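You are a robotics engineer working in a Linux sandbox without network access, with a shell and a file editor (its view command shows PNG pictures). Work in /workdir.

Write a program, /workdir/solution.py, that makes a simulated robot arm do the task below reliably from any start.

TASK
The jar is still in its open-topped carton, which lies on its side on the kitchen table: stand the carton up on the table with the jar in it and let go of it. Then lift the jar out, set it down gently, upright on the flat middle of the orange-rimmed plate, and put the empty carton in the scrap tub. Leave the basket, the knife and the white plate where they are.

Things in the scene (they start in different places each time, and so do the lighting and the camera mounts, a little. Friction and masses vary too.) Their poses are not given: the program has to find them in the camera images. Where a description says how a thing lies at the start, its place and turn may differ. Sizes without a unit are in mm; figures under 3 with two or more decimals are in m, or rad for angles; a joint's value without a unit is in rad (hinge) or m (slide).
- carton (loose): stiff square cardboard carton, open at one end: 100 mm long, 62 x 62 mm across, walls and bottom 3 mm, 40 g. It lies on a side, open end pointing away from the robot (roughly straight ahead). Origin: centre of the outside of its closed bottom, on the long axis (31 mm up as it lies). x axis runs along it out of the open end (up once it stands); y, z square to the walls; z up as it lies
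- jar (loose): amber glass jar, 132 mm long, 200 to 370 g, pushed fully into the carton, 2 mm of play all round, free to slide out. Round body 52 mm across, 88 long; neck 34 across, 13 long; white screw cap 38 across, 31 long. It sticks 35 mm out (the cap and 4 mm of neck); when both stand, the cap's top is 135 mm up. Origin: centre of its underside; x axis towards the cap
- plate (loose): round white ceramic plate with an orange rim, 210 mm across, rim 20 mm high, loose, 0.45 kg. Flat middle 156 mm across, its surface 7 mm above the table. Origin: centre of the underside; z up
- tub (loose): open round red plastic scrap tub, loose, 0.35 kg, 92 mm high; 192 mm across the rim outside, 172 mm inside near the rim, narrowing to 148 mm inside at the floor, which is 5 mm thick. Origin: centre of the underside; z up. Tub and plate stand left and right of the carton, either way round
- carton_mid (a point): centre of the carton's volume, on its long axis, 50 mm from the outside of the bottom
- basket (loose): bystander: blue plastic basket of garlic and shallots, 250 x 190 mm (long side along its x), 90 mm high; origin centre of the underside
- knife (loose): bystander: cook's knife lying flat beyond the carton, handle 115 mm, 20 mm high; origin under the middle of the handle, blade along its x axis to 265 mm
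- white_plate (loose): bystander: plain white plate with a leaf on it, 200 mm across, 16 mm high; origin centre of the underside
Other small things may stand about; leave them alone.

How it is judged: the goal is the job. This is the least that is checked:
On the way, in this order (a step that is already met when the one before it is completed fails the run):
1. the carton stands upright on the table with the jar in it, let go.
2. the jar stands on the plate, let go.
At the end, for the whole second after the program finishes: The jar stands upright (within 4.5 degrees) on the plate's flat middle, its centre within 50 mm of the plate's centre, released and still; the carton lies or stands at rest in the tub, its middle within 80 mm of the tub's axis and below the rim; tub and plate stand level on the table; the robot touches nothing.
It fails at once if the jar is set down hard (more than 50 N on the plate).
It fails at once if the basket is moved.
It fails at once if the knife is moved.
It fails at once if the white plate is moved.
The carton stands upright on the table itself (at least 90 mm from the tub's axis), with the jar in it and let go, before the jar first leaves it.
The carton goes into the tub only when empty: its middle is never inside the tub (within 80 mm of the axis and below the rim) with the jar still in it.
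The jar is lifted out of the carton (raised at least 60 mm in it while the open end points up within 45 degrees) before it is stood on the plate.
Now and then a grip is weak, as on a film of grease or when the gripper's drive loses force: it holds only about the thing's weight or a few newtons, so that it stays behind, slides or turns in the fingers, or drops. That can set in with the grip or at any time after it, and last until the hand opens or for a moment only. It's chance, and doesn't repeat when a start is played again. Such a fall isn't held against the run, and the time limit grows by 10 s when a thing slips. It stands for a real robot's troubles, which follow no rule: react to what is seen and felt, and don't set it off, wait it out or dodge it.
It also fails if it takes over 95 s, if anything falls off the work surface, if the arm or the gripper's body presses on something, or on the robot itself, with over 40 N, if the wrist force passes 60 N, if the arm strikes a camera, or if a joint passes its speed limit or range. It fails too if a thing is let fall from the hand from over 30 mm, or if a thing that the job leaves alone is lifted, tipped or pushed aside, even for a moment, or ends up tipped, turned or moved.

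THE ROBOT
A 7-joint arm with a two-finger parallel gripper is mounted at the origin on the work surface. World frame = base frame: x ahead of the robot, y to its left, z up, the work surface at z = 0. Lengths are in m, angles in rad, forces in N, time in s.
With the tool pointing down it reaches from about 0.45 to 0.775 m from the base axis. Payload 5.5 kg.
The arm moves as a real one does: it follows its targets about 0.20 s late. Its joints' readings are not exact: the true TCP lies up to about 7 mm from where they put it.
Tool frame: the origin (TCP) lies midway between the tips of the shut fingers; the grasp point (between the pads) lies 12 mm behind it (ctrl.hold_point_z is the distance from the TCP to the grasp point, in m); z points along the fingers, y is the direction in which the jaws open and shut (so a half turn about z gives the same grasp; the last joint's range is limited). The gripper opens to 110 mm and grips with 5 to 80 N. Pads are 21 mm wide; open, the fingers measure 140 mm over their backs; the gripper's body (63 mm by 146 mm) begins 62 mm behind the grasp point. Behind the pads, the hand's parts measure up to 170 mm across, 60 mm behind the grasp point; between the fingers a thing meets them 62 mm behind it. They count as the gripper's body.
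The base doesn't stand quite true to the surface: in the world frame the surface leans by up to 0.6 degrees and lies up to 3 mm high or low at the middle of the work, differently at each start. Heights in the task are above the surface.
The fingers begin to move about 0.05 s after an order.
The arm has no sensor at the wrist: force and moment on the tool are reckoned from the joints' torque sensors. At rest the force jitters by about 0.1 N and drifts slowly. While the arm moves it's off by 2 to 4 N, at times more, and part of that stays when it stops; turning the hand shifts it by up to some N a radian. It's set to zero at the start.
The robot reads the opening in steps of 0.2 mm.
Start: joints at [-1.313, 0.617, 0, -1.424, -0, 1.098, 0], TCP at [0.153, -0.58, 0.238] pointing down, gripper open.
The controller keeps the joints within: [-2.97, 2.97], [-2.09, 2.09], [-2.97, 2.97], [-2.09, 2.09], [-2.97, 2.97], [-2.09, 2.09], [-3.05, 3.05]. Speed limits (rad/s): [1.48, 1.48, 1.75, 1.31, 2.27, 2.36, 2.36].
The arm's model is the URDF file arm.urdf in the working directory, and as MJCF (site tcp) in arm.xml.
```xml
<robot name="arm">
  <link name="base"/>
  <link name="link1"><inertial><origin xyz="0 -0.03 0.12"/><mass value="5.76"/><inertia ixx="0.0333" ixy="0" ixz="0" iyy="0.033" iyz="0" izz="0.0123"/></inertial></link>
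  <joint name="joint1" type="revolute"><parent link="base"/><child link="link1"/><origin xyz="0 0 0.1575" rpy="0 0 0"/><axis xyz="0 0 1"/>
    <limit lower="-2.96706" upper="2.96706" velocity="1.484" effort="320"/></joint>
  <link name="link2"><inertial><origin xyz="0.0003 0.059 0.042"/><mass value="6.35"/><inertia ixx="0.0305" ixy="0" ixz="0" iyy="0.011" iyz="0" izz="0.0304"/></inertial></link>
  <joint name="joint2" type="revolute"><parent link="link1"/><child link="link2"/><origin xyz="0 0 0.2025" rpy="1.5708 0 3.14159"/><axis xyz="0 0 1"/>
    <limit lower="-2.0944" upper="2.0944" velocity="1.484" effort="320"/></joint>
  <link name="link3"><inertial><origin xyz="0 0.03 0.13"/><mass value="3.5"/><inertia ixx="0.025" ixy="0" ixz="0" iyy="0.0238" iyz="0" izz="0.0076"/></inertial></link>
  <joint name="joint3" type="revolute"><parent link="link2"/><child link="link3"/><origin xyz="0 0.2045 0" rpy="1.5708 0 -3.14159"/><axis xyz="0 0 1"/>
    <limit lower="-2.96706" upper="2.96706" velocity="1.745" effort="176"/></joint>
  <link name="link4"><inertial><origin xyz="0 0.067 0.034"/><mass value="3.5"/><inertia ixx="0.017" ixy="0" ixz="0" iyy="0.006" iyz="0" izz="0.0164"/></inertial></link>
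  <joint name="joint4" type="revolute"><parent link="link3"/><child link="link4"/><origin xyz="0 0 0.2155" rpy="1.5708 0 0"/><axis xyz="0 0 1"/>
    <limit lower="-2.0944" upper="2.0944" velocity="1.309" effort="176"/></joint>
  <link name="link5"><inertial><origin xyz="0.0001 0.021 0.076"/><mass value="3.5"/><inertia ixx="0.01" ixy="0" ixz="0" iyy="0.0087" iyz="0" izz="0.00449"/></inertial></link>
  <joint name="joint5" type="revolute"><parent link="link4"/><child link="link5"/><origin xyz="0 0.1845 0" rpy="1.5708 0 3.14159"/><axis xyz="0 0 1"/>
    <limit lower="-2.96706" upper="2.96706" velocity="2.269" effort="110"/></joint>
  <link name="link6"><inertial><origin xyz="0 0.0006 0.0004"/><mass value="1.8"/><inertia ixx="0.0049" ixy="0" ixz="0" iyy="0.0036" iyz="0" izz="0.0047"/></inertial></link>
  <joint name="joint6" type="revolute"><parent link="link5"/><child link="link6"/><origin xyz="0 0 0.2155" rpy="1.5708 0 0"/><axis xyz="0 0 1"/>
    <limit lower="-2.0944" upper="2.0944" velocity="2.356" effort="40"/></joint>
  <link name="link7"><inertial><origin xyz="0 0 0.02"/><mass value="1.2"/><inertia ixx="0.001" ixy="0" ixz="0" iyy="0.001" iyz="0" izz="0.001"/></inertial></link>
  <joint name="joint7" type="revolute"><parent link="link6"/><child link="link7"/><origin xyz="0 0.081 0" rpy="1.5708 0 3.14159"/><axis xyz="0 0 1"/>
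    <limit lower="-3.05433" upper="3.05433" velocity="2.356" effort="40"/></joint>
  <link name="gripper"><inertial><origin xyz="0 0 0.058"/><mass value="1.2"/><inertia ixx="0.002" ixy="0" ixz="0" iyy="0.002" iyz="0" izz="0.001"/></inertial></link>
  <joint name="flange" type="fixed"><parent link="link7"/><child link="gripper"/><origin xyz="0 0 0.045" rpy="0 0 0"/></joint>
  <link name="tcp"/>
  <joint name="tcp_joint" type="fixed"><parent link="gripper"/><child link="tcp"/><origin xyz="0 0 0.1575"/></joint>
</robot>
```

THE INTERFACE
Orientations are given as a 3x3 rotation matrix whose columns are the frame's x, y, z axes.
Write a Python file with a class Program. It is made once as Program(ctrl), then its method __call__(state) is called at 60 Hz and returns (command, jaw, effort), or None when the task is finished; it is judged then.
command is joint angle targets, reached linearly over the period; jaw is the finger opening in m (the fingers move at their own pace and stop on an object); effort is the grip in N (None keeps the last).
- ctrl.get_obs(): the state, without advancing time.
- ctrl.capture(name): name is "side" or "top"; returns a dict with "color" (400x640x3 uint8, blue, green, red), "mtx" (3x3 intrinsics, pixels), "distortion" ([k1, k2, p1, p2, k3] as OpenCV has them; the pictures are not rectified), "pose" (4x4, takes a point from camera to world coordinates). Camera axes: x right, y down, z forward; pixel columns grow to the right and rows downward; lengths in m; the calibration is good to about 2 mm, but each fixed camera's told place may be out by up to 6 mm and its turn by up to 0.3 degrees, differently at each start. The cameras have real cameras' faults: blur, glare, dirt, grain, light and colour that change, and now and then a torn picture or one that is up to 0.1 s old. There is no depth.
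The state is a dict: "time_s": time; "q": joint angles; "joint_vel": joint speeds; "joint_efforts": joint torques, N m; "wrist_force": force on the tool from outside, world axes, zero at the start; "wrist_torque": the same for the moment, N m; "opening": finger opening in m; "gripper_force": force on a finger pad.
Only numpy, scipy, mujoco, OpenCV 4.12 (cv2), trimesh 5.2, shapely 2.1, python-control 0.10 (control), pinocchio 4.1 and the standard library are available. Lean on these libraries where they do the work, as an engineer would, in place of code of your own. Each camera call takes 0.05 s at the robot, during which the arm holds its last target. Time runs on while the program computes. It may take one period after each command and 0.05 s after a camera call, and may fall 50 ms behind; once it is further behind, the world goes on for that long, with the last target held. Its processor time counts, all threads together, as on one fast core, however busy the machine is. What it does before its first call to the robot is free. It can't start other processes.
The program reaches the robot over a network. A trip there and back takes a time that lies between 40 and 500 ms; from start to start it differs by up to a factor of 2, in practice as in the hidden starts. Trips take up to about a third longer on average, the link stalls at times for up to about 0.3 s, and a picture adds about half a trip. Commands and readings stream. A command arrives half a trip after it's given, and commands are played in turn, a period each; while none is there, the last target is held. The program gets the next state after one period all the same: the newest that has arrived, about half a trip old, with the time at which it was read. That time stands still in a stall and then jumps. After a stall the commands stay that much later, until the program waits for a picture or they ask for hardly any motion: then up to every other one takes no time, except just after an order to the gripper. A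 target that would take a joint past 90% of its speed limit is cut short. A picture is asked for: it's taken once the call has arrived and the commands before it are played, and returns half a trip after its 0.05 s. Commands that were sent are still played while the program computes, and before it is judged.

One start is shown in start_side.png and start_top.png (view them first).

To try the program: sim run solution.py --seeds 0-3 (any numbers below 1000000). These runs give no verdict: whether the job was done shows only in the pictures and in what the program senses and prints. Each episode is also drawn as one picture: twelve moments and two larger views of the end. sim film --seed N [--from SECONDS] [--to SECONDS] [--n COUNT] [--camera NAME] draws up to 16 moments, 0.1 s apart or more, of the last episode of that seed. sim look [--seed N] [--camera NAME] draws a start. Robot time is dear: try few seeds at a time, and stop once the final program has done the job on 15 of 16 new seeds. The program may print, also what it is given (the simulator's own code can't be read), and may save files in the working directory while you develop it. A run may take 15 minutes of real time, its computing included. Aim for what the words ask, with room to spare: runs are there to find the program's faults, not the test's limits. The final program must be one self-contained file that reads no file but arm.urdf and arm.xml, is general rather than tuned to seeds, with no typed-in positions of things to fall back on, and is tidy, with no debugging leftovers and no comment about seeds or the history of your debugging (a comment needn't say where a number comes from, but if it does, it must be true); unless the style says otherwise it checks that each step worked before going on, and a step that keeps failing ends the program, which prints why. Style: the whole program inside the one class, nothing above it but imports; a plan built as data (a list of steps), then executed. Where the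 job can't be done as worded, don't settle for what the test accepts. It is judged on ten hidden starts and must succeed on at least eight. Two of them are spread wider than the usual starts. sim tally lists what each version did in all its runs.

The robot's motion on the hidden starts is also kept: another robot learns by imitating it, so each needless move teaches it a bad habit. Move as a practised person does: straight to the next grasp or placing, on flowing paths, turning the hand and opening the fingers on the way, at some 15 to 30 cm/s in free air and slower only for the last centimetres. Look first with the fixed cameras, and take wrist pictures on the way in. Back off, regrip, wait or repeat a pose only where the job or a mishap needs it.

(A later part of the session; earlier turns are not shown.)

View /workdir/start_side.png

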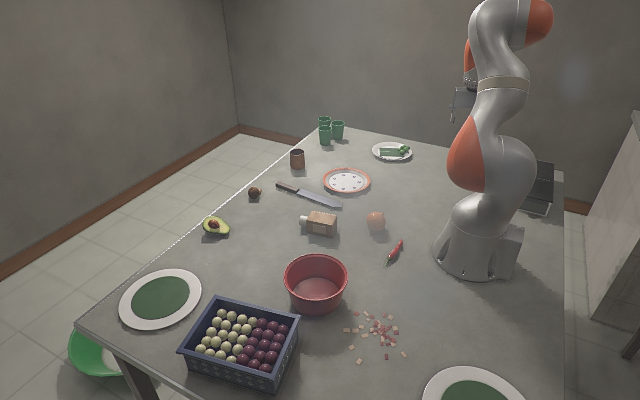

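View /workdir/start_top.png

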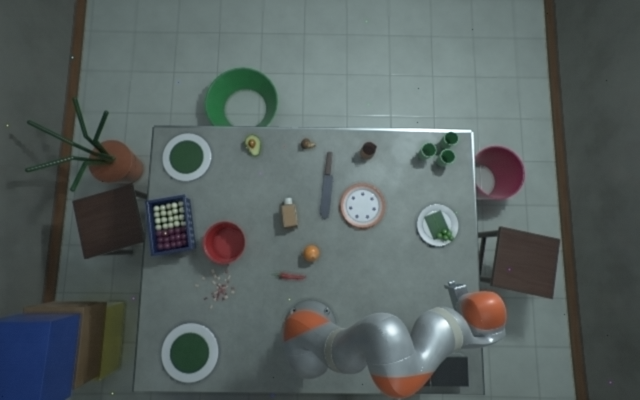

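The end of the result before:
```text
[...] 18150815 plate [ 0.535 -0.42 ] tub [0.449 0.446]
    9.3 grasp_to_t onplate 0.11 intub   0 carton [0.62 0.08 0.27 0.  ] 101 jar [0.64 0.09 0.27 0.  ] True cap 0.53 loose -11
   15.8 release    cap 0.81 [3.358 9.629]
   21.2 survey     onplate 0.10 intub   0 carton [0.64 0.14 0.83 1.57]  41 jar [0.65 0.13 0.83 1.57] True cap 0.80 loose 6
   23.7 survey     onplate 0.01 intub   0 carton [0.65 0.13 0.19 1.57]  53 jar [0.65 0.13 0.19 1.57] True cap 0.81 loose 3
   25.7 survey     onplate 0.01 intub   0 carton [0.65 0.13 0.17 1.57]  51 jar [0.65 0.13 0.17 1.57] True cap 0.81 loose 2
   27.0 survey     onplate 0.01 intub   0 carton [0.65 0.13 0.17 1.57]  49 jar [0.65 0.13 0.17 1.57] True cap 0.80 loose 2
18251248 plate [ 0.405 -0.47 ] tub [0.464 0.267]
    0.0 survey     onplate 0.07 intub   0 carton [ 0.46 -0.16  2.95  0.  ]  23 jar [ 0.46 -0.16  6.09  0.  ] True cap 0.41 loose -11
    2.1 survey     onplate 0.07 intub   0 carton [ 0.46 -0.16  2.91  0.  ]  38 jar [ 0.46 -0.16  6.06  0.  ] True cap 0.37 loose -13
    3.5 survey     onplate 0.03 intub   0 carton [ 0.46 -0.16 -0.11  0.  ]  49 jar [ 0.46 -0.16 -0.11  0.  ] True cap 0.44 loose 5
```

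```bash
cd /workdir; PYTHONPATH=dev python - <<'E'
from ed import R
import ed
def between(a,b,new):
    s=ed.s; i=s.index(a); j=s.index(b,i); R(s[i:j],new)
between('    def _jar_in_place','    def _locate','''    def _jar_in_place(self):
        nearby = (self.place["jar"] + [dx, dy, 0, 0] for dx, dy in product((-0.012, 0, 0.012), repeat=2))
        return max(self._agreement(self.shapes["jar"][:1], place) for place in nearby) > 0.33

''')
between('    def _find_carton','    def _find_jar','''    def _find_carton(self):
        """A standing carton keeps the place known by feel, unless another fits the pictures clearly better."""
        (seen, score), felt = self._locate("carton"), self.place["carton"]
        if score < self.LEAST_SCORE:
            raise self.Mishap("the carton is not seen")
        unmoved = self._stands("carton") and self._score(self.shapes["carton"], felt) > score - self.LEAST_SCORE
        return felt if unmoved else seen

''')
R('''        loose, score = self._locate("jar")
''','''        loose, score = self._locate("jar")
        if loose[3] == 0 and self._agreement(self.shapes["jar"][:1], loose, top) < 0.4:
            loose, score = self._locate("jar", pitches=(self.UP,))    # lying, it would show well from above
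''')
R('if name == "jar":    # try the cap','if name == "jar" and pitches[0] == 0:    # try the cap')
R('inside[:2] - carton[:2]) > 0.018','inside[:2] - carton[:2]) > 0.025')
R('''                if self.grip is not None:
                    self.effort''','''                if self.grip is not None and self.pose[2] < touch_below - 0.014:
                    self.effort''')
R('self.table + self.grip.along + 0.024','self.table + self.grip.along + 0.028')
between('        # The touchdown came','        self.place[name] = self.place["jar"]','''        # Unless the load has slid, touchdown came `early` by the table's height less the cameras' error along
        # the heading, and the thing is seen `beyond` its felt place by minus their sum: that gives both.
        early, beyond = self.pose[2] - self.grip.along, (seen[:2] - felt) @ ahead
        spot = felt + beyond * ahead
        if not self.carton_stood and -0.008 < early < 0.016:
            spot -= np.clip((early + beyond) / 2, -0.008, 0.008) * ahead
            self.table = np.clip((early - beyond) / 2, -0.005, 0.005)
            self._shift_cameras(np.clip(spot - seen[:2], -0.012, 0.012))
''')
E
sed -i "s/s+=' onplate %.2f intub %3.0f'%(p._agreement(b,p._fit(b,p.place\['jar'\],(0,1))\[0\])/s+=' onplate %.2f intub %3.0f'%(max(p._agreement(b,p.place['jar']+[x,y,0,0]) for x in (-.012,0,.012) for y in (-.012,0,.012))/; s/; *s+=' cap %.2f loose.*del/;del/; s/s+=' cap %.2f loose %.0f'%(last\[-2\],last\[-1\]\[1\]\*1e4);/s+=' loose %.0f'%(last[-1][1]*1e4 if type(last[-1]) is tuple else -1);/; s/p._locate=lambda \*a:(last.append(lc(\*a))/p._locate=lambda *a,**k:(last.append(lc(*a,**k))/" dev/replay.py; python dev/replay.py 1165035 7896396 7905647 9731906 9781804 6756923| grep -v 'cap 0'
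cat solution.py dev/logger.py > dev/logged.py; sim run dev/logged.py --seeds 11,14-18 | grep -v 'drawn\|printed'
```

```text
69781804 plate [0.525 0.31 ] tub [ 0.479 -0.377]
   15.5 touch      onplate 0.59 intub   0 carton [ 0.61 -0.18 -0.29  1.57]  94 jar [0.54 0.29 3.72 1.57] False loose 24
   18.7 tocarton   onplate 0.62 intub   0 carton [ 0.61 -0.18 -0.28  1.57]  96
   22.1 close      onplate 0.49 intub   0 carton [ 0.61 -0.18 -0.12  1.57]  57
   29.9 open       onplate 0.49 intub  59 carton [ 0.51 -0.47  0.34  0.  ]  51
99731906 plate [ 0.43  -0.275] tub [0.424 0.413]
   13.3 grasp_from onplate 0.81 intub   1 carton [ 0.65 -0.11 -0.13  1.57]  82
   21.5 survey     onplate 0.57 intub  89 carton [ 0.44  0.39 -0.32  1.57]  67
   24.2 survey     onplate 0.56 intub 130 carton [0.42 0.41 0.84 1.57]  92 jar [ 0.43 -0.28  1.57  1.57] False loose 35
   26.7 survey     onplate 0.79 intub 127 carton [0.42 0.41 0.83 1.57]  90 jar [ 0.43 -0.29  3.49  1.57] False loose 40
   29.2 survey     onplate 0.57 intub 126 carton [0.42 0.41 0.86 1.57]  90 jar [ 0.43 -0.28  1.53  1.57] False loose 35
   31.0 survey     onplate 0.57 intub 127 carton [0.42 0.41 0.84 1.57]  90 jar [ 0.43 -0.28  1.63  1.57] False loose 35
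51165035 plate [ 0.45 -0.37] tub [0.543 0.446]
    8.9 grasp_to_t onplate 0.06 intub   0 carton [ 0.6  -0.06  0.18  0.  ] 102 jar [ 0.61 -0.06  0.18  0.  ] True loose -15
   21.2 grasp_from onplate 0.02 intub   0 carton [ 0.64 -0.08 -0.02  1.57]  53 jar [ 0.65 -0.09 -0.02  1.57] True loose -16
   28.2 grasp_from onplate 0.73 intub   9 carton [ 0.65 -0.08 -0.14  1.57]  69
   36.8 grasp_from onplate 0.74 intub   0 carton [0.66 0.15 0.2  1.57]  76 jar [ 0.47 -0.42  1.88  0.  ] False loose -1
   45.3 check_cart onplate 0.54 intub  80 carton [0.56 0.43 0.22 1.57]  54
16756923 plate [ 0.535 -0.42 ] tub [0.449 0.446]
    9.5 grasp_to_t onplate 0.09 intub   0 carton [0.63 0.09 0.18 0.  ] 108 jar [0.65 0.09 0.18 0.  ] True loose -14
   23.9 survey     onplate 0.01 intub   0 carton [0.65 0.12 0.16 1.57]  85 jar [ 0.36 -0.19  1.53  0.  ] False loose -1
   27.1 survey     onplate 0.01 intub   0 carton [0.65 0.12 0.16 1.57]  79 jar [ 0.31 -0.19  1.54  0.  ] False loose -1
   28.9 survey     onplate 0.01 intub   0 carton [0.65 0.12 0.21 1.57]  81 jar [ 0.31 -0.19  1.52  0.  ] False loose -1
   30.7 grasp_to_t onplate 0.01 intub   0 carton [0.65 0.12 0.17 1.57]  78 jar [ 0.31 -0.19  1.54  0.  ] False loose -1
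17896396 plate [ 0.425 -0.265] tub [0.408 0.439]
    9.1 grasp_to_t onplate 0.04 intub   0 carton [ 0.64 -0.06  2.7   0.  ] 117 jar [ 0.66 -0.07  5.84  0.  ] True loose -1
   23.4 grasp_to_t onplate 0.64 intub   0 carton [ 0.66 -0.05 -0.06  1.57]  87 jar [ 0.42 -0.28  3.8   0.  ] False loose -1
   39.4 grasp_to_t onplate 0.02 intub   0 carton [ 0.66 -0.05 -0.04  1.57]  87 jar [ 0.61 -0.25  2.6   0.  ] False loose -1
   54.6 grasp_from onplate 0.71 intub   0 carton [ 0.66 -0.05 -0.06  1.57]  86
   64.1 grasp_from onplate 0.59 intub   0 carton [0.61 0.38 1.31 0.  ] 109 jar [ 0.44 -0.27 -0.01  1.57] False loose 36
   73.1 check_cart onplate 0.54 intub 100 carton [ 0.41  0.42 -0.35  1.57]  77
17905647 plate [ 0.425 -0.42 ] tub [0.469 0.318]
    9.7 grasp_to_t onplate 0.10 intub   0 carton [ 0.61  0.1  -0.1   0.  ] 103 jar [ 0.62  0.1  -0.1   0.  ] True loose -10
   24.7 grasp_to_t onplate 0.01 intub   0 carton [0.64 0.14 0.18 1.57]  82 jar [ 0.59 -0.2   4.34  0.  ] False loose -1
   39.7 grasp_from onplate 0.62 intub   0 carton [0.64 0.14 0.19 1.57]  84
   49.2 survey     onplate 0.53 intub  83 carton [0.44 0.35 0.61 1.57]  71 jar [ 0.43 -0.42  1.04  1.57] False loose 25
seed 11: ran (24.12 s, 0.13 s of it while the program computed)
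  peaks (forces smoothed over 0.04 s; joint_speed as a share of its limit): {'wrist_N': 18.77, 'joint_speed': 0.69}
    log 16663195195
     upright z 79.8 table 5.0 shift [0.4 4.7] views 1 [ 0.643 -0.109 -0.168  1.571]
     landed jar dz -1.4
     jar agreement 0.60
     landed carton dz -3.5
     jar agreement 0.43
     tub score 35.8
    Done: the jar stands on the plate and the carton is in the tub.
      0.0:survey 0.0:grasp_to_turn 3.7:turn_upright 6.7:check_upright 6.7:release 7.2:grasp_from_above 8.9:carry_to 13.7:release 13.9:check_jar_on_plate 13.9:grasp_from_above 17.3:carry_to 21.2:release 21.5:withdraw 22.4:check_carton_in_tub
seed 14: ran (31.73 s, 0.6 s of it while the program computed)
  peaks (forces smoothed over 0.04 s; joint_speed as a share of its limit): {'wrist_N': 17.45, 'joint_speed': 0.7}
    log 16663206476
     upright z 84.7 table -0.1 shift [-3.8 -7.7] views 1 [0.66  0.086 0.13  1.571]
    10.9 s, put the jar on the plate: the fingers closed to 29 mm
     found {'carton': [0.625, 0.079, 0.128, 1.571], 'jar': [0.63, 0.082, 0.128, 1.571]} True
     landed jar dz -2.2
     jar agreement 0.69
     landed carton dz 1.4
     jar agreement 0.50
     tub score 13.4
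    Done: the jar stands on the plate and the carton is in the tub.
      0.0:survey 0.0:grasp_to_turn 5.1:turn_upright 7.5:check_upright 7.5:release 7.9:grasp_from_above 10.9:survey 13.5:grasp_from_above 16.8:carry_to 21.9:release 22.3:check_jar_on_plate 22.3:grasp_from_above 25.8:carry_to 28.7:release 29.1:withdraw 30.0:check_carton_in_tub
seed 15: ran (24.7 s, 0.2 s of it while the program computed)
  peaks (forces smoothed over 0.04 s; joint_speed as a share of its limit): {'wrist_N': 17.64, 'joint_speed': 0.69}
    log 16663174947
     upright z 65.5 table -1.9 shift [ 3.2 -0.1] views 1 [ 0.662 -0.055 -0.083  1.571]
     landed jar dz -12.0
     jar agreement 0.68
    16.2 s, put the jar on the plate: the carton is not seen
    19.0 s, find the things: the carton is not seen
    20.4 s, find the things: the carton is not seen
    21.7 s, find the things: the carton is not seen
    23.1 s, find the things: the carton is not seen
    Stopping: could not find the things in 4 tries.
      0.0:survey 0.0:grasp_to_turn 3.9:turn_upright 8.5:check_upright 8.5:release 8.9:grasp_from_above 10.7:carry_to 16.1:release 16.2:check_jar_on_plate 16.2:survey 19.0:survey 20.4:survey 21.7:survey
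seed 16: ran (23.97 s, 0.17 s of it while the program computed)
  peaks (forces smoothed over 0.04 s; joint_speed as a share of its limit): {'wrist_N': 13.88, 'joint_speed': 0.69}
    log 16663601959
     upright z 79.7 table 5.0 shift [3.4 9.4] views 1 [0.699 0.015 0.021 1.571]
     landed jar dz -2.1
     jar agreement 0.86
     landed carton dz -2.5
     jar agreement 0.66
     tub score 12.1
    Done: the jar stands on the plate and the carton is in the tub.
      0.0:survey 0.0:grasp_to_turn 4.0:turn_upright 7.0:check_upright 7.0:release 7.4:grasp_from_above 9.5:carry_to 14.2:release 14.5:check_jar_on_plate 14.5:grasp_from_above 17.8:carry_to 21.2:release 21.4:withdraw 22.3:check_carton_in_tub
seed 17: ran (25.38 s, 0.09 s of it while the program computed)
  peaks (forces smoothed over 0.04 s; joint_speed as a share of its limit): {'wrist_N': 13.29, 'joint_speed': 0.7}
    log 16719582619
     upright z 74.6 table 5.0 shift [ 7.  -6.8] views 1 [ 0.67  -0.005 -0.007  1.571]
     landed jar dz -4.5
     jar agreement 0.81
     landed carton dz 0.9
     jar agreement 0.57
     tub score 50.2
    Done: the jar stands on the plate and the carton is in the tub.
      0.0:survey 0.0:grasp_to_turn 4.6:turn_upright 8.2:check_upright 8.2:release 8.8:grasp_from_above 10.9:carry_to 15.6:release 15.8:check_jar_on_plate 15.8:grasp_from_above 18.9:carry_to 22.5:release 22.8:withdraw 23.7:check_carton_in_tub
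seed 18: ran (25.12 s, 0.09 s of it while the program computed)
  peaks (forces smoothed over 0.04 s; joint_speed as a share of its limit): {'wrist_N': 18.59, 'joint_speed': 0.69}
    log 16726521013
     upright z 78.1 table 4.8 shift [-2.5 -5.3] views 1 [ 0.655 -0.015 -0.023  1.571]
     landed jar dz -12.0
     jar agreement 0.57
     landed carton dz -7.8
     jar agreement 0.46
     tub score 33.0
    Done: the jar stands on the plate and the carton is in the tub.
      0.0:survey 0.0:grasp_to_turn 4.7:turn_upright 7.8:check_upright 7.8:release 8.2:grasp_from_above 9.9:carry_to 15.3:release 15.4:check_jar_on_plate 15.4:grasp_from_above 18.3:carry_to 22.4:release 22.6:withdraw 23.5:check_carton_in_tub
6 run
```

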